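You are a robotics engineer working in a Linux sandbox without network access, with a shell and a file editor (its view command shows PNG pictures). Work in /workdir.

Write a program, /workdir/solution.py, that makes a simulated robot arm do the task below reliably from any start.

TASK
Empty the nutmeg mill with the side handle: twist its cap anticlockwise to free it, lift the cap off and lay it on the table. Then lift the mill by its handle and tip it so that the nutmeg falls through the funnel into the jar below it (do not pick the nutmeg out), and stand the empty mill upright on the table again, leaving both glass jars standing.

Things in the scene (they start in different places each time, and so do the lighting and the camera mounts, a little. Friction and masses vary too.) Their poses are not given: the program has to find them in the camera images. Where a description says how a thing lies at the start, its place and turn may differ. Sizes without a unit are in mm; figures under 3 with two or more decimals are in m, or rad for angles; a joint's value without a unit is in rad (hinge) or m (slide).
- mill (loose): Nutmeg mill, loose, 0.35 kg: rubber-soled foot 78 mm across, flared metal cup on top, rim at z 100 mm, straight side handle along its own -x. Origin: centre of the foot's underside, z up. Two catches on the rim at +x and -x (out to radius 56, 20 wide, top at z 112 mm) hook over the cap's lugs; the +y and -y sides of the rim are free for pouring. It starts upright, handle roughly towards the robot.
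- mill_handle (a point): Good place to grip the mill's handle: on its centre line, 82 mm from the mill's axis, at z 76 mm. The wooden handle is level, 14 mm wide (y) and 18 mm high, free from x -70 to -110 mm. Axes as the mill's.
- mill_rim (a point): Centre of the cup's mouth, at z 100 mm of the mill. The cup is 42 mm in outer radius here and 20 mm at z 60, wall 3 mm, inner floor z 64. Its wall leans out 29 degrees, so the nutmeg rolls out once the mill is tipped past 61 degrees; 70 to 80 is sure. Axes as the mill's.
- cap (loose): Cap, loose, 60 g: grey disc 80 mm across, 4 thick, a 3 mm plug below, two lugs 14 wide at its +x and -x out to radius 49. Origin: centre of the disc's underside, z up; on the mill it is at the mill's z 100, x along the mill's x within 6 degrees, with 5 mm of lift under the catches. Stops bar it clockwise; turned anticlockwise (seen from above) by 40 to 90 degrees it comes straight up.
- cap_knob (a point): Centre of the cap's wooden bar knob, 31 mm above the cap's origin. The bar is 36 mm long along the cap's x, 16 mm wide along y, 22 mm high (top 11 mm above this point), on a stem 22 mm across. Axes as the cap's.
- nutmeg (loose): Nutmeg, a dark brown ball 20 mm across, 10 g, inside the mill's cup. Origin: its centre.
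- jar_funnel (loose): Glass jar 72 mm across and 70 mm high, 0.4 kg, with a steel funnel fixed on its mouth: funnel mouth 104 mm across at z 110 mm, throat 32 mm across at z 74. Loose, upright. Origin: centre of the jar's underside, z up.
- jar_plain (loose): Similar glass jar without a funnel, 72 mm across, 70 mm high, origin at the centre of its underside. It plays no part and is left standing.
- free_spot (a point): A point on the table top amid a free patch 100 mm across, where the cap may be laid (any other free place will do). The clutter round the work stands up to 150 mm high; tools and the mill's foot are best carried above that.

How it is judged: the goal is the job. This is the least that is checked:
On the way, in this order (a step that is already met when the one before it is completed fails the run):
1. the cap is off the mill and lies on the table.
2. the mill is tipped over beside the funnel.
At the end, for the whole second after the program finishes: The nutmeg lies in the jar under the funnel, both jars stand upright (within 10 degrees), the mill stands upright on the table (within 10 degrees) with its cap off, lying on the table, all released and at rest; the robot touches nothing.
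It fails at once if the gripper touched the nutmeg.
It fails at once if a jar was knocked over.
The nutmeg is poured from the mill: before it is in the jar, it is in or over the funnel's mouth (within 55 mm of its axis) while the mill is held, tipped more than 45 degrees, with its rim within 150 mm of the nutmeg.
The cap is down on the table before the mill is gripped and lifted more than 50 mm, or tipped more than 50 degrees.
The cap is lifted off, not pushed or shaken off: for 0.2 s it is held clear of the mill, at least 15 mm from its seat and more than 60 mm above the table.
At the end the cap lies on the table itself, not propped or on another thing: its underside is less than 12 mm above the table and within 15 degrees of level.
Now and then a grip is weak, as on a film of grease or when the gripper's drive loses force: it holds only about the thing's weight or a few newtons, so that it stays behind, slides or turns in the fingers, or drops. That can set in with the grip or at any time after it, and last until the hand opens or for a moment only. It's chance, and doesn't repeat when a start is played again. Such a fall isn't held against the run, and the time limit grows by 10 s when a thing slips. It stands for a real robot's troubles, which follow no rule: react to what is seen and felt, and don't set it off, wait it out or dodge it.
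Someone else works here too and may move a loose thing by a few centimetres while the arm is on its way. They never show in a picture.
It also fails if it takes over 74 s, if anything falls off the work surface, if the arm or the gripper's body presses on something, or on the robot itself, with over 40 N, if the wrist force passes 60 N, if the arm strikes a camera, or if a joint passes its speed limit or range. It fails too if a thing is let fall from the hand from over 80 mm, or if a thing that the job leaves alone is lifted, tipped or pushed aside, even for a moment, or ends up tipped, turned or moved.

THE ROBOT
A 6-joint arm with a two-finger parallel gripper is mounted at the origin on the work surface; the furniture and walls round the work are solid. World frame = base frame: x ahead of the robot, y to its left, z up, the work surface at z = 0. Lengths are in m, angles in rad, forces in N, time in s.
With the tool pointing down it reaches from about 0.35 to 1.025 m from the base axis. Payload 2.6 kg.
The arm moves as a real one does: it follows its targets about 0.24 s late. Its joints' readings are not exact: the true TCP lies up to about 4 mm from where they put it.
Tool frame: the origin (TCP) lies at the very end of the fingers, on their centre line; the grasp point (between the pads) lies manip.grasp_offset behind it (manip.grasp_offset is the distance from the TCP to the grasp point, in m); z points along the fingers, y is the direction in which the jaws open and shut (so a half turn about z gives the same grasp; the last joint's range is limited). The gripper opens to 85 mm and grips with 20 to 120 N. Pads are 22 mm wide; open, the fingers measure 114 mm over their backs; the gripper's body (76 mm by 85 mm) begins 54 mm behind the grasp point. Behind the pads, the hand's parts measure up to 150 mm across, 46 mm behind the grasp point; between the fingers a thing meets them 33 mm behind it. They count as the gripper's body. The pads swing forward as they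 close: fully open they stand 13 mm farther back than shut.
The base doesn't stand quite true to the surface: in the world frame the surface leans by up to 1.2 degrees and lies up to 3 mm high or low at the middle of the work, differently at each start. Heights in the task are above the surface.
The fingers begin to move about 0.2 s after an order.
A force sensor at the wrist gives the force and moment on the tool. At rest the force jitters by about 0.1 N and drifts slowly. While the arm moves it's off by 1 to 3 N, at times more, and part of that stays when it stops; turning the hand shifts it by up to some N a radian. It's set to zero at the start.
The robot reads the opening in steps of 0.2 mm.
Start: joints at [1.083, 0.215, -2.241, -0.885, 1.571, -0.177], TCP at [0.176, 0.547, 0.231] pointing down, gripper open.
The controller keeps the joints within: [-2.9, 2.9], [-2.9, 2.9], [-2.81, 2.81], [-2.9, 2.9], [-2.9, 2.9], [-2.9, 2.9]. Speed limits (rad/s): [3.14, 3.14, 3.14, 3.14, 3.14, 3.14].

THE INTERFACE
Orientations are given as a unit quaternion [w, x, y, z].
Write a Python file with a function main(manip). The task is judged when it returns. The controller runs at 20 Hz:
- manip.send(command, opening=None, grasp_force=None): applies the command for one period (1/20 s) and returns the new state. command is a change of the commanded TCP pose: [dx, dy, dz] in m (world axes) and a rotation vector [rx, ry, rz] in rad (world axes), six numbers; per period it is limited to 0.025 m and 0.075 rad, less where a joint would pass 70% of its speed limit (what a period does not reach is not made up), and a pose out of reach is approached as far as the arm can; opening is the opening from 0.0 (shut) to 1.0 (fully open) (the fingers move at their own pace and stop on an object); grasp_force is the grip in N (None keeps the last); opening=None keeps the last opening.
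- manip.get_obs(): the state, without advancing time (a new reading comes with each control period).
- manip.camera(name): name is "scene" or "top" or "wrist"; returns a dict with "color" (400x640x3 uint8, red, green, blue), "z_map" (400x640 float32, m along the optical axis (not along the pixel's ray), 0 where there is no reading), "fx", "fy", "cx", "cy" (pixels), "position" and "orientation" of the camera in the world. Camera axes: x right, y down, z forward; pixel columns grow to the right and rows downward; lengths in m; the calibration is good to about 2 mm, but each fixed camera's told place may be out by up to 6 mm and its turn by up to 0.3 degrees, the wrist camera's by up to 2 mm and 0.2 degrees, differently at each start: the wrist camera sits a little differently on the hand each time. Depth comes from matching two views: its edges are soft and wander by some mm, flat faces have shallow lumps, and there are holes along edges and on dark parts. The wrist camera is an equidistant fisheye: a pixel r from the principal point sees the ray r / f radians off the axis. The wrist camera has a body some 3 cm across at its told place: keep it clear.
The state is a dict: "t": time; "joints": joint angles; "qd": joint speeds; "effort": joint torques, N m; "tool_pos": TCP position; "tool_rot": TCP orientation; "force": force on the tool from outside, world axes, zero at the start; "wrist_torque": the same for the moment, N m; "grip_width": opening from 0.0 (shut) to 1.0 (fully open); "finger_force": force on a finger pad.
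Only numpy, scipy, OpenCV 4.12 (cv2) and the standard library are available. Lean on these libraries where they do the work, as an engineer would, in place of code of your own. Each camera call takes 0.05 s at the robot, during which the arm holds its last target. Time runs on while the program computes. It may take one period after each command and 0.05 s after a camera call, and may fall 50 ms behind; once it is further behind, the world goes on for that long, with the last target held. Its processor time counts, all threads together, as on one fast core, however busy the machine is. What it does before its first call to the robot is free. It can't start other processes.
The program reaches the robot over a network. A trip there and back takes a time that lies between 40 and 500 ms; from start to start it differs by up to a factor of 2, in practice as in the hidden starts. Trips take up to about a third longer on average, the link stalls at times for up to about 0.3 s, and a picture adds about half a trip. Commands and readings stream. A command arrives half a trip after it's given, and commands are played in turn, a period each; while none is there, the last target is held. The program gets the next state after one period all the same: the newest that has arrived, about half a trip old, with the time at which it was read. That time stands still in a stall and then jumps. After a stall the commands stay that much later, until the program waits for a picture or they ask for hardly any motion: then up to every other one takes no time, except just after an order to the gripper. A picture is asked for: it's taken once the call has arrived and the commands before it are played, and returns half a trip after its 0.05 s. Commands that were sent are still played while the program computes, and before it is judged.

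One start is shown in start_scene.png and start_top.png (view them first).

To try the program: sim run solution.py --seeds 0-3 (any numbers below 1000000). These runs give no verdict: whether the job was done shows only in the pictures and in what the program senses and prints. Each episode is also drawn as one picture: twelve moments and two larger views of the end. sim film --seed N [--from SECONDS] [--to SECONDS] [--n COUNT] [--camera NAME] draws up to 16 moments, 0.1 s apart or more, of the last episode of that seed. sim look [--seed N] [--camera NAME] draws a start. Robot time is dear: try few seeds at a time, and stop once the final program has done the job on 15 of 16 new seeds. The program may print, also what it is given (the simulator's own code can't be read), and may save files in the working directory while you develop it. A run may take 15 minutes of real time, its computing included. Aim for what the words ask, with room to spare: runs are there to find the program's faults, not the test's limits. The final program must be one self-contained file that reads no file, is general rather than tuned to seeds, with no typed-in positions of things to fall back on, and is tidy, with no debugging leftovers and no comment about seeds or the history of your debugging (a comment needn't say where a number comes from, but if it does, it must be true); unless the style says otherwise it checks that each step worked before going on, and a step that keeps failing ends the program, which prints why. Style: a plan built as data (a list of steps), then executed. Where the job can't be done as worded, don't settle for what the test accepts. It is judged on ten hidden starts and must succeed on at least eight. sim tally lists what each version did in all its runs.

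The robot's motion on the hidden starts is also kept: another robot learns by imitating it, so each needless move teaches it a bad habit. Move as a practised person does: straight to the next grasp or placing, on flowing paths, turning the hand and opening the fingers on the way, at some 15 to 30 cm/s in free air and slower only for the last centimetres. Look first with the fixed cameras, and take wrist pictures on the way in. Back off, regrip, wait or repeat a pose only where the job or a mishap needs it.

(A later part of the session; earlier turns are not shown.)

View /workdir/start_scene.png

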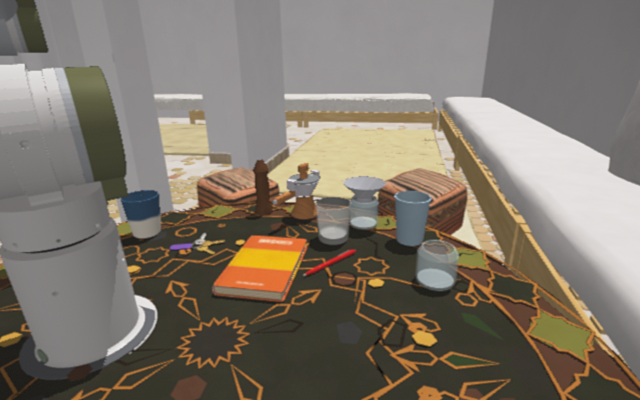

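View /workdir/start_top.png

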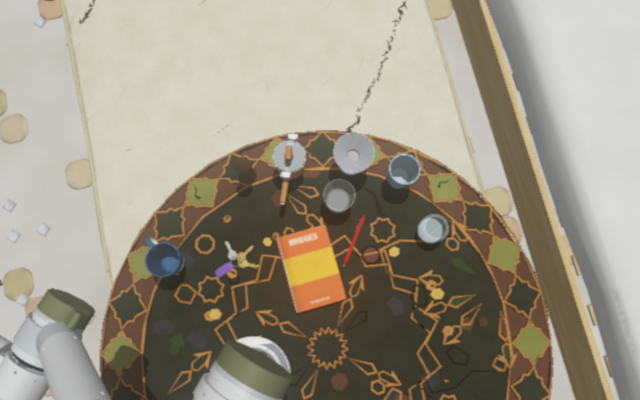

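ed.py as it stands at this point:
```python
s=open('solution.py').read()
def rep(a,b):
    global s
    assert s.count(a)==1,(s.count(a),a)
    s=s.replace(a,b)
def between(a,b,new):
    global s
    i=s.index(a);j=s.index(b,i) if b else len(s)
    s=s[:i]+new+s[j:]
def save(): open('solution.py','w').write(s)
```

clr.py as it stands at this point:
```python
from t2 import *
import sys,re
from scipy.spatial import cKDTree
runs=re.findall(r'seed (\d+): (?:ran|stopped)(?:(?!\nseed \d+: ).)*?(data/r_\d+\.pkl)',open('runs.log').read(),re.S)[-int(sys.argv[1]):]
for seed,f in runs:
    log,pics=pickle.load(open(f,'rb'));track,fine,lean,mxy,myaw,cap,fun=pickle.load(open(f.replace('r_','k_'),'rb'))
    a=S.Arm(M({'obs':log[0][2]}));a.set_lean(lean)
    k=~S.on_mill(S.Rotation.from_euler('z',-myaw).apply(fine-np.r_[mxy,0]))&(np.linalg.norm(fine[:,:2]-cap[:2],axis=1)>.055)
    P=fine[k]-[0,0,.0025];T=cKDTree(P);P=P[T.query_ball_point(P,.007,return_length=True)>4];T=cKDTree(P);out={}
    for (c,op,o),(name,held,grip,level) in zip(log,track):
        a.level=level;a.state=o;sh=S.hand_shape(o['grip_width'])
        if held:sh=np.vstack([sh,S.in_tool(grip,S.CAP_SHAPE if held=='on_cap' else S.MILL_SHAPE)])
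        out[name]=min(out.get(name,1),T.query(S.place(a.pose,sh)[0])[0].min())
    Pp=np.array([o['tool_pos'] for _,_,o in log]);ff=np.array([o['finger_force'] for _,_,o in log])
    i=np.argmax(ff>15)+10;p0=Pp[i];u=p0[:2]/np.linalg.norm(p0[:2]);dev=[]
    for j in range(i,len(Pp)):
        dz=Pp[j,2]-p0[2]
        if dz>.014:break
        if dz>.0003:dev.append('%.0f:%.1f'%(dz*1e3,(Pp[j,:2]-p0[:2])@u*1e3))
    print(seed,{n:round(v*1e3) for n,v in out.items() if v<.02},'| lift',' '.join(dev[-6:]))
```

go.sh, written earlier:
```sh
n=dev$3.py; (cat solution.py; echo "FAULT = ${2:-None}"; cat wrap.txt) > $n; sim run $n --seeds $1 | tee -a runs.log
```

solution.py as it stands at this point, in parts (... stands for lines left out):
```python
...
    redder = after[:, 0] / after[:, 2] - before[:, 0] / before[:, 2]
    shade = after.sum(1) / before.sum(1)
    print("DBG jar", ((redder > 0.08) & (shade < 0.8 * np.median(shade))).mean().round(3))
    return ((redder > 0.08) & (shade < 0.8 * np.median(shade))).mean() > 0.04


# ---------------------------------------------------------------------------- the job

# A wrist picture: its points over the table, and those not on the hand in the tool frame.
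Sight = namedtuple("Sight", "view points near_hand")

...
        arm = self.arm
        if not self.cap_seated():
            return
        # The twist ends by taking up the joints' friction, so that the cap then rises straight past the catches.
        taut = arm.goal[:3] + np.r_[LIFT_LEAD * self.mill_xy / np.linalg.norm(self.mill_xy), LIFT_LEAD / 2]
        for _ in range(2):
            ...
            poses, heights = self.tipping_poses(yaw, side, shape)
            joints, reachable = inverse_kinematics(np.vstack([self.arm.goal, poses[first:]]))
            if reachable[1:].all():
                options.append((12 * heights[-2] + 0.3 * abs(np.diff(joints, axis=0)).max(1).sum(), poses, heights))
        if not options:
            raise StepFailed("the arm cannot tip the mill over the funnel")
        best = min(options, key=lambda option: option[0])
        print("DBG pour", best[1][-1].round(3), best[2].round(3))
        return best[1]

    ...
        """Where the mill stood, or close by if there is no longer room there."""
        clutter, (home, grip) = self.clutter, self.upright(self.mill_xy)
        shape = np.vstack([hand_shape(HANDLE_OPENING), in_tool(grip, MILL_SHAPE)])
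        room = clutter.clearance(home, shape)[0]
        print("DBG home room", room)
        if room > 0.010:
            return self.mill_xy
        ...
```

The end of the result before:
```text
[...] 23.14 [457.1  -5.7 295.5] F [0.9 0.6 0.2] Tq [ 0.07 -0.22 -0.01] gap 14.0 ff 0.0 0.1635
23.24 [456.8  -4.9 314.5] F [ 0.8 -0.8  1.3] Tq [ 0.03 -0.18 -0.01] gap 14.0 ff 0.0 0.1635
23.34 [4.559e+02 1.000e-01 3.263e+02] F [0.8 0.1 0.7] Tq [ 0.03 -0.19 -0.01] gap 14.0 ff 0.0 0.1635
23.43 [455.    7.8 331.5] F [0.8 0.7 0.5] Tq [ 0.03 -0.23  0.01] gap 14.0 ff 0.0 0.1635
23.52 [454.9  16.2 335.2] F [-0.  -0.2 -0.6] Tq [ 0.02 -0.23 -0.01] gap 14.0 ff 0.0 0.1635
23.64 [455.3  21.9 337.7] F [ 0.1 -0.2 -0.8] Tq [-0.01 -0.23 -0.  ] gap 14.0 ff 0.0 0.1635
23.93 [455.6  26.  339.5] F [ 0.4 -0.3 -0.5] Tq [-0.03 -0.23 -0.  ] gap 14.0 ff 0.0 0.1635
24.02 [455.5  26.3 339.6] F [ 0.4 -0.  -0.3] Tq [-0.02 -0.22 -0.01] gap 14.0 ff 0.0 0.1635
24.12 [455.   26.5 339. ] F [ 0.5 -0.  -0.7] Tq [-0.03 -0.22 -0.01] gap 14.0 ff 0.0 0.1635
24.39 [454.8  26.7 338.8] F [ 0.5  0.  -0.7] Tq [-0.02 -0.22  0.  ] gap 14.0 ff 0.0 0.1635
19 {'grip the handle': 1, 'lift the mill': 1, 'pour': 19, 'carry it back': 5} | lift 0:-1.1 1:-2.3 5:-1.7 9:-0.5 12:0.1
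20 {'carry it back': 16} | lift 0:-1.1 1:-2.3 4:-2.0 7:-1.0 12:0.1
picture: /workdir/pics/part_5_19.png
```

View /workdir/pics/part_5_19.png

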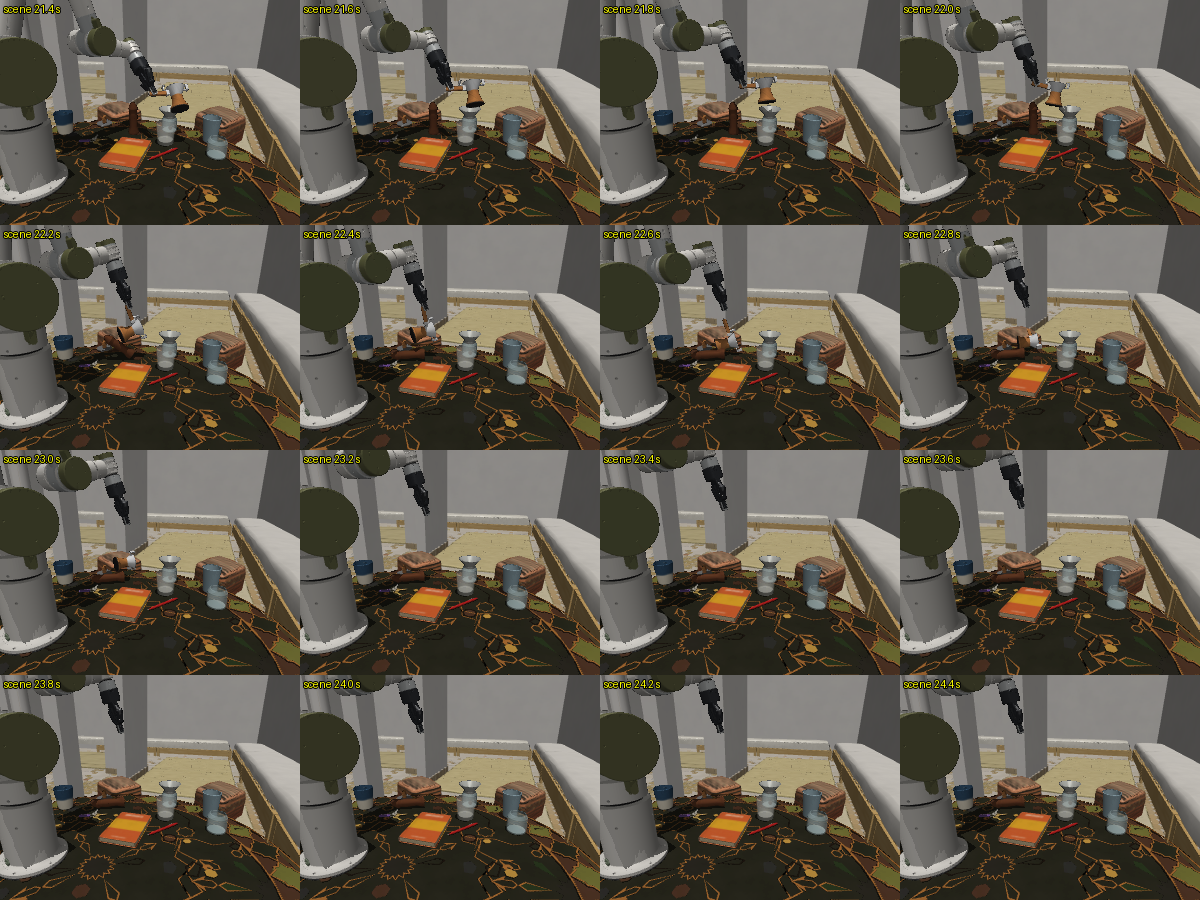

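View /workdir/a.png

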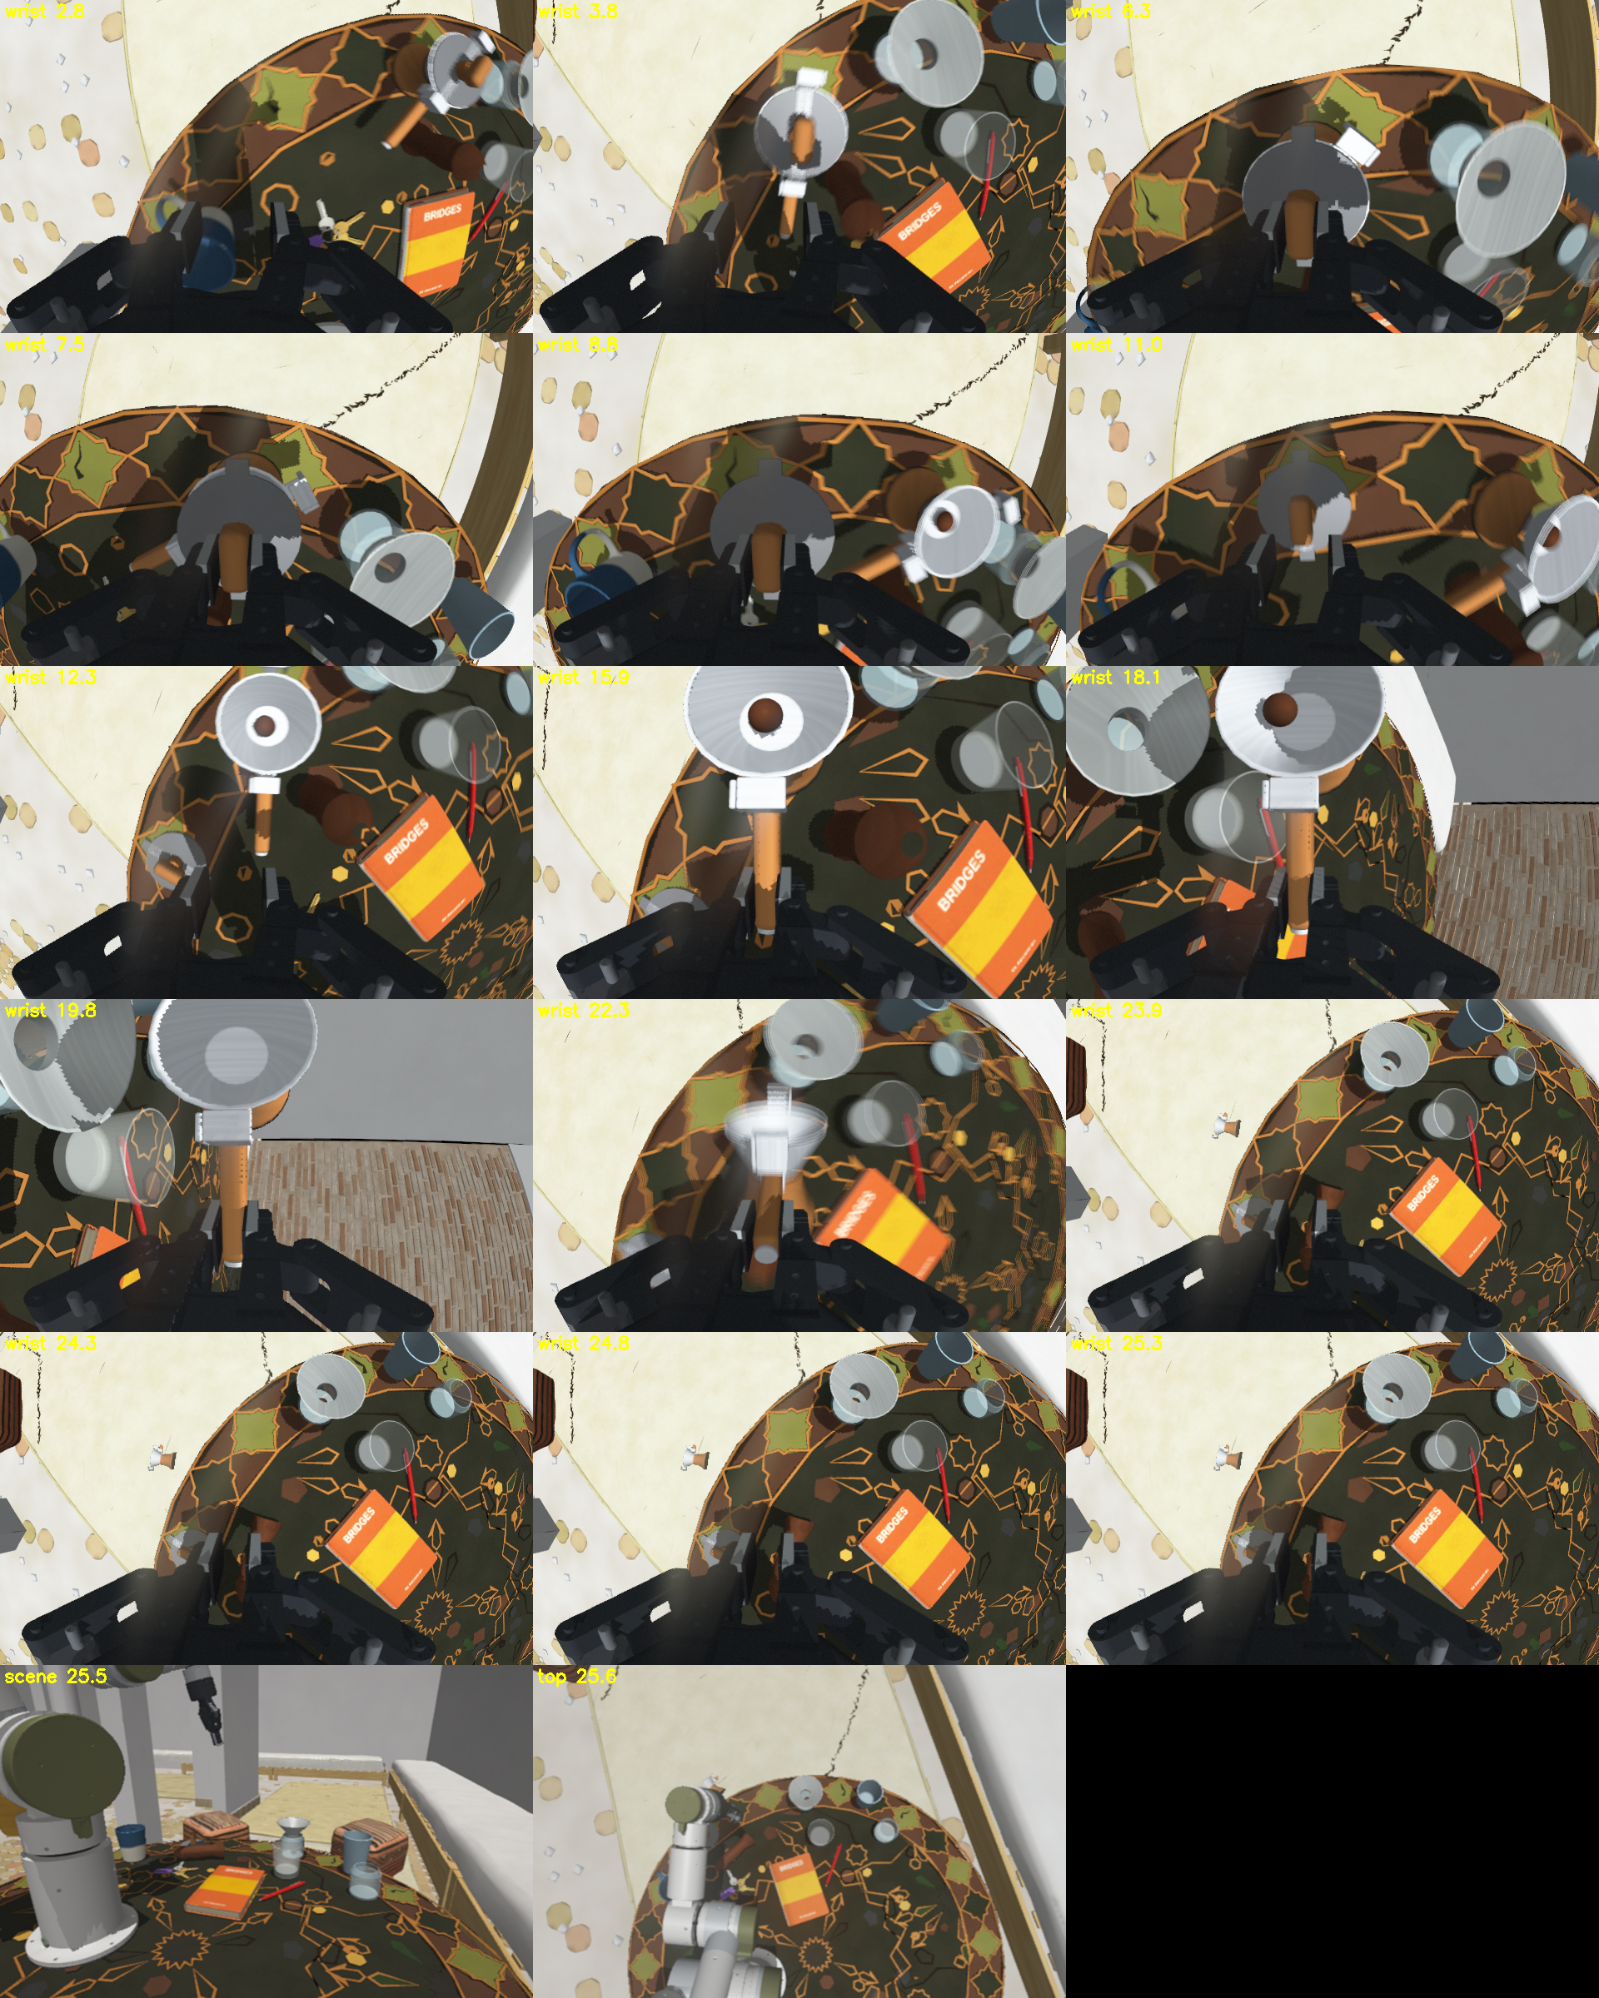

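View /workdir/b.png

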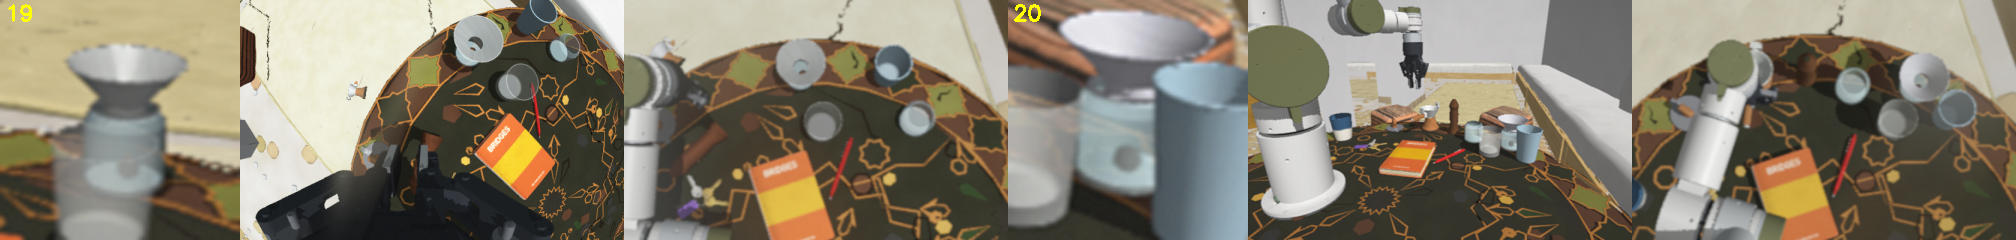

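```bash
cd /workdir; cp solution.py dbg_version.py; python3 - <<'E'
import re
import ed
from ed import *
ed.s=re.sub(r'^ *print\("DBG.*\n','',ed.s,flags=re.M)
rep(""".max(1).sum(), poses, heights))""",""".max(1).sum(), poses))""")
rep("""                options.append((12 * heights[-2] + 0.3 * abs(np.diff(joints, axis=0)).max(1).sum(), poses))""","""                travel = abs(np.diff(joints, axis=0)).max(1).sum()
                options.append((heights[-2] + 0.025 * travel, poses))""")
rep("""        best = min(options, key=lambda option: option[0])
        return best[1]""","""        return min(options, key=lambda option: option[0])[1]""")
rep("""        room = clutter.clearance(home, shape)[0]
        if room > 0.010:""","""        if clutter.clearance(home, shape)[0] > 0.010:""")
rep(".mean() > 0.04\n",".mean() > 0.025\n")
rep("# A wrist picture: its points over the table, and those not on the hand in the tool frame.","# A wrist picture: the view, its points over the table, and (in the tool frame) all that are not on the hand.")
rep("""        # The twist ends by""","""        # The twist ends by""")
save()
E
awk 'length>120{print FILENAME": "FNR": "length}' solution.py; python3 -m pyflakes solution.py 2>/dev/null; sed -n '1,/^class Job/p' solution.py
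```

```bash
cd /workdir; sh go.sh 4,19 | grep -v "^ *[0-9.]* s  "; python3 clr.py 2
```

```text
"""Uncap the nutmeg mill, pour the nutmeg through the funnel, stand the mill down again.

All work is done in the table frame: the world frame leant so that z = 0 is the table top.
A pose is [x, y, z, yaw, roll, pitch]; with all angles zero the tool points straight down
with its x (the wrist camera's side) ahead.  A grip is [x, z, pitch]: the TCP's place and
lean in the held thing's own frame.  The job itself is the list PLAN at the end of the file.
"""
from collections import deque, namedtuple
from itertools import product

import cv2
import numpy as np
from scipy.optimize import least_squares
from scipy.spatial import cKDTree
from scipy.spatial.transform import Rotation

# The robot.
PERIOD = 0.05
START_JOINTS = (1.083, 0.215, -2.241, -0.885, 1.571, -0.177)
SHOULDER, OFFSET, UPPER_ARM, FOREARM, WRIST_LINK, TOOL = 0.3252, 0.1015, 0.4438, 0.374, 0.2344, 0.2381
JOINT_RANGE = np.array([2.85, 2.85, 2.79, 2.85, 2.85, 2.85])
FOLDED = 2.74                                        # joint 3 is best kept short of this
STROKE, SENSOR_TO_PADS = 0.085, 0.17
FAST, CARRY, NEAR, SLOW = 0.28, 0.22, 0.12, 0.05     # m/s
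TURN_RATE, JOINT_RATE = 1.1, 1.3                     # rad/s
MOST_SHIFT, MOST_TURN = 0.015, 0.065                 # per period, so that no command is cut short
LIFT_LEAD = 0.003       # joint friction draws the tool this far towards the base as it starts to rise

# The things.
SEAT_Z, DISC_TOP, KNOB_TOP, KNOB_WIDTH, PLUG = 0.100, 0.004, 0.042, 0.016, 0.003
HANDLE_Z, HANDLE_TOP, HANDLE_WIDTH, CATCH_TOP = 0.076, 0.085, 0.014, 0.112
LIP_RADIUS, FOOT_RADIUS, MILL_WEIGHT = 0.041, 0.039, 3.4
Cone = namedtuple("Cone", "low high radius slope")   # inner wall; the radius is that at the top
CUP = Cone(0.064, 0.100, 0.039, 0.55)
FUNNEL = Cone(0.074, 0.110, 0.052, 1.0)

# What a thing looks like from above: rings of (lowest z, highest z, inner r, outer r, weight).
CAP_RINGS = ((-0.010, 0.018, 0.020, 0.038, 0.55), (0.024, 0.056, 0.0, 0.012, 0.45),
             (0.026, 0.070, 0.028, 0.040, -0.6))
CUP_RINGS = ((0.082, 0.108, 0.030, 0.040, 0.5), (0.056, 0.086, 0.0, 0.026, 0.5),
             (0.090, 0.160, 0.0, 0.020, -0.5), (0.056, 0.108, 0.048, 0.058, -0.4))
FUNNEL_RINGS = ((0.088, 0.120, 0.036, 0.048, 0.5), (0.066, 0.100, 0.018, 0.034, 0.5),
                (0.098, 0.160, 0.0, 0.020, -0.8))

# The way the job is done.
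CAP_GRIP = np.array([0.0, 0.025, 0.0])
HANDLE_GRIPS = np.array(list(product((-0.086, -0.097), (0.059, 0.066),     # the first is preferred
                                     np.radians([0, -8, 8, -16, 16, -24]))))
CAP_OPENING, HANDLE_OPENING = 0.44, 0.34
LIGHT_GRIP, FIRM_GRIP = 20.0, 110.0
TWIST = np.radians(64)
TIPS, READY = np.radians([36, 44, 52, 61, 70, 80]), 2      # the nutmeg still stays in at TIPS[READY]
TRAVEL_ROOM, POUR_ROOM = 0.030, 0.014
FOOT_HEIGHT = 0.140                                  # least height of the carried mill
THROW = 0.024                                        # how far the nutmeg flies on from the lip
FUNNEL_BERTH = 0.086                                 # radius kept clear, should the jar be moved
MOST_SWING = np.radians(8)                           # of the mill in the fingers
BUMP_FORCE = 8.0
ATTEMPTS = 4


class StepFailed(Exception):
    """A step did not do what it should."""


class Hopeless(Exception):
    """Something went wrong that the robot cannot put right."""


# ---------------------------------------------------------------------------- geometry

def from_quat(q):
    return Rotation.from_quat(q, scalar_first=True)


def wrap(angle):
    return (angle + np.pi) % (2 * np.pi) - np.pi


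def attitude(poses):
    """The tool's rotation at one pose or at many."""
    return Rotation.from_euler("ZXY", np.asarray(poses)[..., 3:]) * Rotation.from_euler("x", np.pi)


def place(poses, points):
    """Tool-frame points as they lie at each pose: shape (poses, points, 3)."""
    poses = np.atleast_2d(poses)
    return points @ attitude(poses).as_matrix().transpose(0, 2, 1) + poses[:, None, :3]


def raised(pose, by):
    return pose + [0, 0, by, 0, 0, 0]


def holding(grip, xy, z, yaw, roll=0.0):
    """The tool's pose when the thing held by `grip` has its origin at (xy, z)."""
    arm = Rotation.from_euler("ZX", [yaw, roll]).apply([grip[0], 0, grip[1]])
    return np.r_[np.r_[xy, z] + arm, yaw, roll, grip[2]]


def in_tool(grip, points):
    """A held thing's points in the tool frame."""
    return attitude([0, 0, 0, 0, 0, grip[2]]).apply(points - [grip[0], 0, grip[1]], inverse=True)


def in_thing(grip, points):
    """Tool-frame points in the held thing's frame."""
    return attitude([0, 0, 0, 0, 0, grip[2]]).apply(points) + [grip[0], 0, grip[1]]


def pivoted(grip, pitch):
    """The grip after the mill's handle has turned between the pads until the tool leans by `pitch` in it."""
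    pinch = np.array([in_thing(grip, np.array([0, 0, -0.017]))[0], 0, HANDLE_Z])
    return np.r_[(pinch - in_thing([0, 0, pitch], in_tool(grip, pinch)))[::2], pitch]


def ring(radius, z, count=16):
    angle = np.linspace(0, 2 * np.pi, count, endpoint=False)
    return np.c_[radius * np.cos(angle), radius * np.sin(angle), np.full(count, z)]


def block(xs, ys, zs):
    return np.array(list(product(xs, ys, zs)), float)


def hand_shape(opening):
    """Points on the outside of the hand, its camera and the wrist, in the tool frame."""
    gap = opening * STROKE / 2
    back = np.arange(0, 0.116, 0.0082)
    reach = np.interp(back, [0, 0.037, 0.048, 0.055, 0.075, 0.092, 0.105, 0.115],
                      [gap + 0.010, gap + 0.012, gap + 0.020, gap + 0.030,
                       0.051 + 0.35 * gap, 0.063 + 0.15 * gap, 0.067, 0.062])
    fingers = [block([-0.012, 0, 0.012], [-y, y], [-b]) for b, y in zip(back, reach)]
    links = block([-0.020, 0.020], [-gap - 0.014, gap + 0.014], [-0.052, -0.062])
    body = [ring(0.042, -b, 12) for b in (0.075, 0.10, 0.13, 0.16, 0.19)]
    wrist = [ring(0.056, -b, 12) for b in (0.22, 0.25, 0.28, 0.31)]
    camera = block([0.052, 0.089], [-0.006, 0.030], [-0.125, -0.160])
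    return np.vstack([*fingers, links, *body, *wrist, camera])


CAP_SHAPE = np.vstack([ring(0.049, -PLUG, 20), ring(0.025, -PLUG, 8), [[0, 0, -PLUG]]])
CUP_SHAPE = np.vstack([ring(0.042, 0.100, 20), ring(0.031, 0.080), ring(0.020, 0.060, 8),
                       block([-0.056, 0.056], [-0.012, 0, 0.012], [0.092, 0.102, 0.112])])
MILL_SHAPE = np.vstack([CUP_SHAPE, ring(0.039, 0, 20), ring(0.020, 0, 8), [[0, 0, 0]],
                        ring(0.038, 0.012), ring(0.030, 0.035),
                        block(np.arange(-0.114, -0.03, 0.016), [-0.007, 0.007], [0.067])])


def on_cap(points):
    """Which of these cap-frame points belong to the cap."""
    return (np.hypot(points[:, 0], points[:, 1]) < 0.056) & (points[:, 2] > -0.028) & (points[:, 2] < 0.06)


def on_mill(points):
    """Which of these mill-frame points belong to the mill."""
    x, y, z = points.T
    handle = (x > -0.128) & (x < 0.068) & (abs(y) < 0.021)
    return ((np.hypot(x, y) < 0.054) | handle) & (z > -0.005) & (z < 0.155)


def forward_kinematics(q):
    base = Rotation.from_euler("z", q[0])
    link = base * Rotation.from_euler("y", q[1] - q[2] + q[3] - np.pi / 2)
    tool = link * Rotation.from_euler("XZ", [q[4] + np.pi / 2, q[5]])
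    ahead = UPPER_ARM * np.sin(q[1]) + FOREARM * np.sin(q[1] - q[2])
    up = SHOULDER + UPPER_ARM * np.cos(q[1]) + FOREARM * np.cos(q[1] - q[2])
    return base.apply([ahead, OFFSET, up]) + link.apply([WRIST_LINK, 0, 0]) + tool.apply([0, 0, TOOL]), tool


def inverse_kinematics(poses):
    """Joint angles for each pose, and whether the arm can take it with room to spare."""
    poses = np.atleast_2d(poses)
    tool = attitude(poses).as_matrix()
    centre = poses[:, :3] - TOOL * tool[:, :, 2]
    radial = np.sqrt(np.maximum(centre[:, 0] ** 2 + centre[:, 1] ** 2 - OFFSET ** 2, 1e-6))
    q1 = np.arctan2(centre[:, 1], centre[:, 0]) - np.arctan2(OFFSET, radial)
    local = Rotation.from_rotvec(np.outer(-q1, [0, 0, 1])).as_matrix() @ tool
    q5 = np.arccos(np.clip(-local[:, 1, 2], -1, 1))
    q6 = np.arctan2(-local[:, 1, 0], -local[:, 1, 1])
    dip = np.arctan2(-local[:, 0, 2], -local[:, 2, 2])
    ahead = radial - WRIST_LINK * np.cos(dip)
    up = centre[:, 2] - SHOULDER + WRIST_LINK * np.sin(dip)
    cosine = (ahead ** 2 + up ** 2 - UPPER_ARM ** 2 - FOREARM ** 2) / (2 * UPPER_ARM * FOREARM)
    elbow = np.arccos(np.clip(cosine, -1, 1))
    q2 = np.arctan2(ahead, up) - np.arctan2(FOREARM * np.sin(elbow), UPPER_ARM + FOREARM * np.cos(elbow))
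    q = np.c_[q1, q2, -elbow, dip + np.pi / 2 - q2 - elbow, q5, q6]
    off_base = (ahead > 0.16) | (up > 0.16)
    return q, (abs(q) < JOINT_RANGE).all(1) & (cosine < 0.95) & (np.sin(q5) > 0.4) & off_base & (up > -0.10)


def arch(heights):
    """The lowest profile without dips that is nowhere under `heights`."""
    index = np.arange(len(heights))
    out = np.array(heights, float)
    for a, b in product(index, index):
        if b > a + 1:
            out[a:b] = np.maximum(out[a:b], heights[a] + (heights[b] - heights[a]) * (index[a:b] - a) / (b - a))
    return out


# ---------------------------------------------------------------------------- motion

class Arm:
    """Streams poses to the robot through a smoothing window, so that moves flow into each other."""

    WINDOW = np.hanning(9)[1:-1] / np.hanning(9).sum()

    def __init__(self, manip):
        self.manip = manip
        self.state = manip.get_obs()
        self.sent = forward_kinematics(START_JOINTS)
        self.opening, self.force = None, None
        self.set_lean(Rotation.identity())

    def set_lean(self, lean):
        """Fix the table frame's lean; `level` is the table top's height along its normal."""
        self.lean, self.level = lean, 0.0
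        self.hold(self.to_pose(*self.sent))

    def to_pose(self, position, rotation):
        turn = self.lean.inv() * rotation * Rotation.from_euler("x", np.pi)
        return np.r_[self.lean.apply(position, inverse=True) - [0, 0, self.level], turn.as_euler("ZXY")]

    def hold(self, pose):
        self.recent = deque([raised(pose, self.level)] * len(self.WINDOW), len(self.WINDOW))

    @property
    def goal(self):
        """Where the last move ends."""
        return raised(self.recent[-1], -self.level)

    @property
    def pose(self):
        """Where the tool was last seen to be."""
        return self.to_pose(self.state["tool_pos"], from_quat(self.state["tool_rot"]))

    @property
    def gap(self):
        return self.state["grip_width"] * STROKE

    @property
    def gripping(self):
        """Whether the pads press with most of the force ordered."""
        return self.state["finger_force"] > 0.55 * self.force

    @property
    def load(self):
        return np.array(self.state["force"])

    @property
    def nose_moment(self):
        """The moment about the jaws' axis that pulls the camera's side of the hand down."""
        return -from_quat(self.state["tool_rot"]).apply(self.state["wrist_torque"], inverse=True)[1]

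    def tick(self, pose=None):
        self.recent.append(self.recent[-1] if pose is None else raised(pose, self.level))
        smooth = self.WINDOW @ np.array(self.recent)
        shift = self.lean.apply(smooth[:3]) - self.sent[0]
        turn = (self.lean * attitude(smooth) * self.sent[1].inv()).as_rotvec()
        share = 1 / max(1, np.linalg.norm(shift) / MOST_SHIFT, np.linalg.norm(turn) / MOST_TURN)
        self.state = self.manip.send(share * np.r_[shift, turn], opening=self.opening, grasp_force=self.force)
        self.sent = self.sent[0] + share * shift, Rotation.from_rotvec(share * turn) * self.sent[1]

    def move(self, poses, speed, turn_rate=TURN_RATE, watch=None):
        """Run through the poses without stopping at the end.  `watch` is called every period."""
        path = np.vstack([self.goal, poses])
        step, joints = np.diff(path, axis=0), np.diff(inverse_kinematics(path)[0], axis=0)
        spans = np.max([np.linalg.norm(step[:, :3], axis=1) / speed,
                        np.linalg.norm(step[:, 3:], axis=1) / turn_rate,
                        abs(joints).max(1) / JOINT_RATE], axis=0)
        times = np.r_[0, np.cumsum(spans + 1e-9)]
        for t in np.linspace(0, times[-1], max(1, round(times[-1] / PERIOD)) + 1)[1:]:
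            self.tick(np.array([np.interp(t, times, column) for column in path.T]))
            if watch:
                watch()

    def wait(self, seconds, watch=None, until=None):
        for _ in range(round(seconds / PERIOD)):
            if until and until():
                return
            self.tick()
            if watch:
                watch()

    def arrive(self, within=0.002, watch=None):
        """Let the arm catch up with the last move."""
        def there():
            error = self.pose - self.goal
            return np.linalg.norm(error[:3]) < within and abs(wrap(error[3:])).max() < 10 * within
        self.wait(1.0, watch, there)

    def halt(self):
        """Drop what is left of the move and stay where the tool was last seen."""
        self.recent.extend([raised(self.pose, self.level)] * 4)

    def lower(self, pose, slow_from):
        """Come down to `pose`, slowly at the end; False if the tool met something first."""
        rest = self.load

        def feel():
            if np.linalg.norm(self.load - rest) > BUMP_FORCE:
                raise StepFailed
        try:
            if self.goal[2] > pose[2] + slow_from:
                self.move([raised(pose, slow_from)], NEAR, watch=feel)
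            self.move([pose], SLOW, watch=feel)
            self.arrive(0.007, feel)
        except StepFailed:
            self.halt()
            return False
        return True

    def close(self, force):
        self.opening, self.force = 0.0, force
        self.wait(1.0, until=lambda: self.gripping or self.gap < 0.003)

    def release(self, opening):
        self.opening = opening
        self.wait(2.0, until=lambda: self.gap > opening * STROKE - 0.007)


# ---------------------------------------------------------------------------- seeing

CELL = 0.004
GRID_ORIGIN, GRID_SHAPE = np.array([-0.1, -0.8]), (260, 400)


def cells(points):
    index = ((points[..., :2] - GRID_ORIGIN) / CELL).astype(int)
    return np.clip(index[..., 0], 0, GRID_SHAPE[0] - 1), np.clip(index[..., 1], 0, GRID_SHAPE[1] - 1)


def centres(rows, columns):
    return (np.c_[rows, columns] + 0.5) * CELL + GRID_ORIGIN


def occupancy(points):
    grid = np.zeros(GRID_SHAPE, np.uint8)
    grid[cells(points)] = 1
    return grid


def disc(radius, hole=0.0):
    steps = np.arange(-int(radius / CELL), int(radius / CELL) + 1) * CELL
    distance = np.hypot(*np.meshgrid(steps, steps))
    return ((distance <= radius + 1e-9) & (distance >= hole)).astype(np.uint8)


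def distance_to(mask):
    return cv2.distanceTransform((mask == 0).astype(np.uint8), cv2.DIST_L2, 5) * CELL


class View:
    """One depth picture as points whose z is the height above the table that it shows."""

    rays = {}
< truncated lines 357-392 >
...p.array([0, 0, level])
            plane = np.linalg.lstsq(design[flat], points[flat, 2], rcond=None)[0]
        return plane

    def table_z(self, points):
        return points[..., 0] * self.plane[0] + points[..., 1] * self.plane[1] + self.plane[2]

    def standing(self, mask, lowest=0.015):
        """The masked points that lie between the table and the top of the tallest clutter."""
        return self.image[mask & (self.image[..., 2] > lowest) & (self.image[..., 2] < 0.175)].astype(float)

    def sees_past(self, points):
        """Which of these points the wrist camera looks right through."""
        local = (points + np.outer(self.table_z(points), [0, 0, 1]) - self.origin) @ self.axes
        off_axis = np.hypot(local[:, 0], local[:, 1]) + 1e-9
        scale = self.shot["fx"] * np.arctan2(off_axis, local[:, 2]) / off_axis
        column = np.rint((local[:, 0] * scale + self.shot["cx"]) / self.step).astype(int)
        row = np.rint((local[:, 1] * scale + self.shot["cy"]) / self.step).astype(int)
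        nearest = np.pad(cv2.erode(self.depth, np.ones((3, 3), np.uint8)), 1)
        seen = nearest[np.clip(row + 1, 0, nearest.shape[0] - 1), np.clip(column + 1, 0, nearest.shape[1] - 1)]
        return (seen > 0) & (seen > local[:, 2] + 0.008)


class Clutter:
    """What stands on the table: begun from the fixed cameras, corrected by each wrist picture."""

    def __init__(self, top, scene):
        flat = occupancy(top.image[top.valid & (abs(top.image[..., 2]) < 0.008)])
        outlines = cv2.findContours(cv2.morphologyEx(flat, cv2.MORPH_OPEN, disc(CELL)),
                                    cv2.RETR_EXTERNAL, cv2.CHAIN_APPROX_SIMPLE)[0]
        table = cv2.fillConvexPoly(np.zeros_like(flat), cv2.convexHull(max(outlines, key=cv2.contourArea)), 1)
        self.to_edge = distance_to(1 - table)
        above, aside = top.standing(top.valid), scene.standing(scene.sharp)
        aside = aside[distance_to(occupancy(above))[cells(aside)] < 0.012]
        self.rough, self.fine = self.thin(np.vstack([above, aside])), np.zeros((0, 3))
        self.flat_things = np.zeros(GRID_SHAPE, np.uint8)
        self.inspected = np.zeros(GRID_SHAPE, np.uint8)
        self.rebuild()

    @staticmethod
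    def thin(points):
        key = np.floor(points / 0.003).astype(np.int64) @ [1 << 24, 1 << 12, 1]
        return points[np.unique(key, return_index=True)[1]]

    def rebuild(self):
        points = np.vstack([self.rough, self.fine])
        self.heights = np.zeros(GRID_SHAPE, np.float32)
        np.maximum.at(self.heights, cells(points), points[:, 2].astype(np.float32))
        self.padded = {room: cv2.dilate(self.heights, disc(room + CELL / 2)) + room
                       for room in (TRAVEL_ROOM, POUR_ROOM)}

    def update(self, view, mask):
        new = self.thin(view.standing(mask))
        self.fine = self.thin(np.vstack([new, self.fine[~view.sees_past(self.fine)]]))
        self.rough = self.rough[~view.sees_past(self.rough)]
        if len(new):
            self.rough = self.rough[cKDTree(new).query(self.rough, distance_upper_bound=0.018)[0] > 0.018]
        height = cv2.medianBlur(np.ascontiguousarray(view.image[..., 2]), 3)
        low = (abs(view.image[..., 2]) < 0.016) | ~view.valid
        close = mask & (cv2.erode(low.astype(np.uint8), np.ones((9, 9), np.uint8)) > 0)
        close &= np.linalg.norm(view.local, axis=2) < 0.50
        self.inspected |= occupancy(view.image[close])
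        self.flat_things |= occupancy(view.image[close & (height > 0.003)])
        self.rebuild()

    def remove(self, belongs, xy, z, yaw):
        """Take out a thing that the hand has got hold of."""
        def others(points):
            return points[~belongs(Rotation.from_euler("z", -yaw).apply(points - np.r_[xy, z]))]
        self.rough, self.fine = others(self.rough), others(self.fine)
        self.rebuild()

    def safe_height(self, poses, shape, room=TRAVEL_ROOM):
        """For each pose, the lowest z at which `shape` passes over everything."""
        points = place(poses, shape)
        return np.atleast_2d(poses)[:, 2] + (self.padded[room][cells(points)] - points[..., 2]).max(1)

    def route(self, start, end, shape, room=TRAVEL_ROOM):
        """Poses from over `start` to over `end`, in an arch over whatever is between."""
        poses = np.linspace(start, end, int(np.linalg.norm((end - start)[:2]) / 0.02) + 4)
        for _ in range(5):      # a straight line may pass closer to the base than the elbow can fold
            poses[1:-1, :2] *= 1 + 0.015 * (inverse_kinematics(poses[1:-1])[0][:, 2:3] < -FOLDED)
        poses[:, 2] = arch(np.maximum(poses[:, 2], self.safe_height(poses, shape, room)))
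        return poses

    def clearance(self, poses, shape, ignore=None):
        """For each pose, the least room round `shape` as it comes straight down to that pose."""
        placed = place(poses, shape)
        rows, columns = np.nonzero(self.heights)
        tops = np.c_[centres(rows, columns), self.heights[rows, columns]]
        tops = tops[np.linalg.norm(tops[:, :2] - placed[..., :2].mean((0, 1)), axis=1) < 0.25]
        if ignore:
            tops = tops[~ignore(tops)]
        columns = np.vstack([tops - [0, 0, drop] for drop in np.arange(0, 0.17, 0.008)])
        tree = cKDTree(columns[columns[:, 2] > 0], balanced_tree=False, compact_nodes=False)
        return np.minimum(tree.query(placed, distance_upper_bound=0.03)[0].min(1), 0.03)


def match_rings(points, rings, near=None, within=0.075):
    """The place where the points look most like `rings`, and how well they do (1 is perfect)."""
    window = np.s_[:, :]
    if near is not None:
        (top, bottom), (left, right) = cells(near + np.array([[-1], [1]]) * (within + 0.064))
        window = np.s_[top:bottom + 1, left:right + 1]
    score = np.zeros(GRID_SHAPE, np.float32)
    for low, high, inner, outer, weight in rings:
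        kernel = disc(outer, inner).astype(np.float32)
        layer = occupancy(points[(points[:, 2] > low) & (points[:, 2] < high)])[window].astype(np.float32)
        score[window] += weight * cv2.filter2D(layer, -1, kernel / kernel.sum(), borderType=cv2.BORDER_CONSTANT)
    if near is not None:
        score[distance_to(occupancy(np.array([near]))) > within] = -1
    best = np.unravel_index(score.argmax(), GRID_SHAPE)
    return centres(*best)[0], score[best]


def fit_cone(points, cone, xy):
    """Refine the axis of a hollow cone from the points on its wall."""
    points = points[(points[:, 2] > cone.low + 0.005) & (points[:, 2] < cone.high - 0.003)]
    radius = cone.radius - cone.slope * (cone.high - points[:, 2])
    for band in (0.010, 0.005):
        wall = abs(np.linalg.norm(points[:, :2] - xy, axis=1) - radius) < band
        if wall.sum() < 30:
            break
        xy = least_squares(lambda c: np.linalg.norm(points[wall, :2] - c[:2], axis=1) - radius[wall] - c[2],
                           [*xy, 0], loss="soft_l1", f_scale=0.001, max_nfev=8).x[:2]
    return xy


def find_funnel(points, near):
    """The funnel's axis from a wrist picture, which may show only a part of it; or None."""
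    xy, score = match_rings(points, FUNNEL_RINGS, near)
    if score < 0.2:
        return None
    xy = fit_cone(points, FUNNEL, xy)
    offset = points[:, :2] - xy
    reach = np.linalg.norm(offset, axis=1)
    inside = (reach > 0.022) & (reach < 0.046) & (points[:, 2] > FUNNEL.low)
    if inside.sum() < 120:
        return None
    misfit = points[inside, 2] - FUNNEL.high + (FUNNEL.radius - reach[inside]) / FUNNEL.slope
    on_wall = abs(misfit - np.median(misfit)) < 0.004
    sectors = np.unique(np.floor(np.arctan2(*offset[inside][on_wall].T) / np.radians(20)))
    return xy if on_wall.mean() > 0.85 and abs(np.median(misfit)) < 0.008 and len(sectors) >= 6 else None


def find_handle(points, xy, lowest, near_yaw, within_degrees):
    """The yaw of the mill at `xy`, from its handle; None if no handle shows."""
    offset = points[:, :2] - xy
    reach = np.linalg.norm(offset, axis=1)
    offset = offset[(reach > 0.066) & (reach < 0.108) & (points[:, 2] > lowest) & (points[:, 2] < 0.095)]
    yaws = near_yaw + np.radians(np.arange(-within_degrees, within_degrees + 1, 2))
    along = -offset @ np.array([np.cos(yaws), np.sin(yaws)])
    across = -offset @ np.array([-np.sin(yaws), np.cos(yaws)])
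    bar = (along > 0) & (abs(across) < 0.009)
    flanks = (along > 0) & (abs(across) > 0.014) & (abs(across) < 0.026)
    best = np.argmax(bar.sum(0) - 2 * flanks.sum(0))
    if bar[:, best].sum() < 15:
        return None
    bar = (along[:, best] > 0) & (abs(across[:, best]) < 0.013)
    return yaws[best] + np.percentile(across[bar, best] / along[bar, best], [5, 95]).mean()


def find_catches(points, xy, near_yaw):
    """The yaw of the mill at `xy`, from the catches on its rim; None if they do not show."""
    offset = points[:, :2] - xy
    reach = np.linalg.norm(offset, axis=1)
    offset = offset[(reach > 0.046) & (reach < 0.058) & (abs(points[:, 2] - CATCH_TOP - 0.003) < 0.004)]
    if len(offset) < 15:
        return None
    return near_yaw + np.median(wrap(2 * (np.arctan2(offset[:, 1], offset[:, 0]) - near_yaw))) / 2


def fit_disc(points, centre):
    """The height at `centre` and the normal of the top of the cap's disc; None if it is not there."""
    offset = points - centre
    reach = np.linalg.norm(offset[:, :2], axis=1)
    offset = offset[(reach > 0.020) & (reach < 0.036) & (abs(offset[:, 2]) < 0.022)]
    if len(offset) < 80:
        return None
    design = np.c_[offset[:, :2], np.ones(len(offset))]
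    fit = least_squares(lambda c: design @ c - offset[:, 2], [0, 0, np.median(offset[:, 2])],
                        jac=lambda c: design, loss="soft_l1", f_scale=0.001, max_nfev=15)
    if (abs(fit.fun) < 0.002).mean() < 0.6:
        return None
    normal = np.r_[-fit.x[:2], 1]
    return centre[2] + fit.x[2], normal / np.linalg.norm(normal)


def find_cap(points, near, within, heights):
    """The pose of a cap lying knob up at about one of `heights`, its yaw closest to `near`'s; or None."""
    matches = [(*match_rings(points - [0, 0, z], CAP_RINGS, near[:2], within), z) for z in heights]
    for xy, score, z in sorted(matches, key=lambda match: -match[1])[:3]:
        top = fit_disc(points, np.r_[xy, z + DISC_TOP]) if score > 0.45 else None
        if top is None:
            continue
        lean = Rotation.align_vectors(top[1], [0, 0, 1])[0]
        local = lean.apply(points - np.r_[xy, top[0]], inverse=True)
        bar = local[(np.hypot(local[:, 0], local[:, 1]) < 0.04) & (abs(local[:, 2] - KNOB_TOP + DISC_TOP) < 0.004), :2]
        if len(bar) < 30:
            continue
        bar = bar[np.linalg.norm(bar - np.median(bar, axis=0), axis=1) < 0.023]
        axes = np.linalg.eigh(np.cov(bar.T))[1]
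        low, high = np.percentile(bar @ axes, [2, 98], axis=0)
        if 0.008 < high[0] - low[0] < 0.022 and 0.024 < high[1] - low[1] < 0.042:
            yaw = near[3] + wrap(2 * (np.arctan2(axes[1, 1], axes[0, 1]) - near[3])) / 2
            origin = np.r_[xy, top[0]] + lean.apply(np.r_[axes @ (low + high) / 2, -DISC_TOP])
            angles = (lean * Rotation.from_euler("z", yaw)).as_euler("ZXY")
            return np.r_[origin, angles[0], angles[1:] * (np.hypot(*angles[1:]) > np.radians(3))]
    return None


def turned_surface(heights, radii):
    """Dense points on the surface of revolution through these corners of its profile."""
    corners = np.c_[radii, heights]
    profile = np.vstack([np.linspace(a, b, int(np.linalg.norm(b - a) / 0.0012) + 2)
                         for a, b in zip(corners, corners[1:])])
    return np.vstack([ring(r, z, int(5000 * r) + 4) for r, z in profile])


def mill_surfaces():
    """The open mill as seen from above, and as seen from any side when it has swung in the fingers."""
    tops, across = np.arange(0.045, 0.0561, 0.001), np.arange(-0.010, 0.0101, 0.001)
    above = np.vstack([turned_surface([CUP.low, CUP.low, CUP.high, CUP.high], [0, 0.019, CUP.radius, 0.042]),
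                       block(np.r_[-tops, tops], across, [CATCH_TOP]),
                       block(np.arange(-0.114, -0.035, 0.001), across[3:-3], [HANDLE_TOP])])
    sides = np.vstack([turned_surface([0, 0.008, 0.020, 0.060, CUP.high], [0.039, 0.038, 0.032, 0.020, 0.042]),
                       block([-0.056, 0.056], across, np.arange(0.094, CATCH_TOP, 0.001))])
    return cKDTree(above), cKDTree(np.vstack([above, sides]))


MILL_SURFACES = mill_surfaces()


def find_mill_in_hand(tool_points, grip):
    """The grip as the wrist camera shows it, or None if the mill is not in the hand."""
    near = tool_points[(np.linalg.norm(tool_points, axis=1) < 0.14) & (abs(tool_points[:, 1]) < 0.045)]
    if len(near) < 300:
        return None
    near = near[::len(near) // 300]

    def gaps(trial, surface, limit):
        return np.minimum(surface.query(in_thing(trial, near), distance_upper_bound=limit)[0], limit)

    swung = [pivoted(grip, pitch) for pitch in grip[2] + np.radians(np.arange(-100, 41, 5))]
    for surface, enough in zip(MILL_SURFACES, (0.7, 0.45)):
        start = min(swung, key=lambda trial: gaps(trial, surface, 0.008).mean())
        fit = least_squares(gaps, start, args=(surface, 0.012), loss="cauchy", f_scale=0.002,
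                            x_scale=[1, 1, 12], max_nfev=15)
        if (fit.fun < 0.002).mean() > enough:
            return fit.x
    return None


def nutmeg_in_cup(mill_points):
    """Whether something stands proud of the inside of the cup."""
    r, z = np.hypot(mill_points[:, 0], mill_points[:, 1]), mill_points[:, 2]
    inside = (z > CUP.low + 0.007) & (z < CUP.high + 0.008) & (r < CUP.radius - CUP.slope * (CUP.high - z) - 0.007)
    return inside.sum() > 25


def jar_floor(scene, near):
    """The colours that the scene camera shows over the floor of the funnel's jar."""
    points = scene.standing(scene.sharp)
    xy, score = match_rings(points, FUNNEL_RINGS, near, 0.025)
    xy = fit_cone(points, FUNNEL, xy) if score > 0.35 else near
    floor = np.vstack([ring(r, 0.012, round(2500 * r)) for r in np.arange(0.002, 0.027, 0.0025)])
    local = (floor + np.r_[xy, scene.table_z(xy)] - scene.origin) @ scene.axes
    shot = scene.shot
    pixels = local[:, :2] / local[:, 2:] * [shot["fx"], shot["fy"]] + [shot["cx"], shot["cy"]]
    return cv2.remap(shot["color"], pixels[None].astype(np.float32), None, cv2.INTER_LINEAR)[0] + 1.0


def nutmeg_in_jar(before, after):
    """Whether something dark brown has come to lie on the jar's pale floor."""
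    redder = after[:, 0] / after[:, 2] - before[:, 0] / before[:, 2]
    shade = after.sum(1) / before.sum(1)
    return ((redder > 0.08) & (shade < 0.8 * np.median(shade))).mean() > 0.025


# ---------------------------------------------------------------------------- the job

# A wrist picture: the view, its points over the table, and (in the tool frame) all that are not on the hand.
Sight = namedtuple("Sight", "view points near_hand")


class Job:
```

```text
seed 4: ran (25.64 s, 0.19 s of it while the program computed)
  peaks (forces smoothed over 0.04 s; joint_speed as a share of its limit): {'wrist_N': 9.33, 'joint_speed': 0.35}
  printed:
             the nutmeg is in the jar
    Done.
    end 24.0667
    data/r_219736258.pkl
seed 19: ran (40.03 s, 0.78 s of it while the program computed)
  peaks (forces smoothed over 0.04 s; joint_speed as a share of its limit): {'wrist_N': 9.47, 'joint_speed': 0.44}
  printed:
             failed: the grip on the handle has given way
             failed: the grip on the handle has given way
             the nutmeg cannot be made out in the jar
    Done.
    end 38.375
    data/r_219795899.pkl
seed 4 drawn, picture: /workdir/pics/film_37_4.png
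seed 19 drawn, picture: /workdir/pics/film_37_19.png
2 run
4 {'grip the handle': 17, 'lift the mill': 20, 'stand it down': 16} | lift 0:-0.3 1:-1.0 4:-0.8 7:0.3 10:0.9
19 {'grip the handle': 8, 'lift the mill': 9, 'stand it down': 13, 'confirm': 20} | lift 0:-1.1 1:-2.1 4:-1.9 8:-0.7 12:0.1
```

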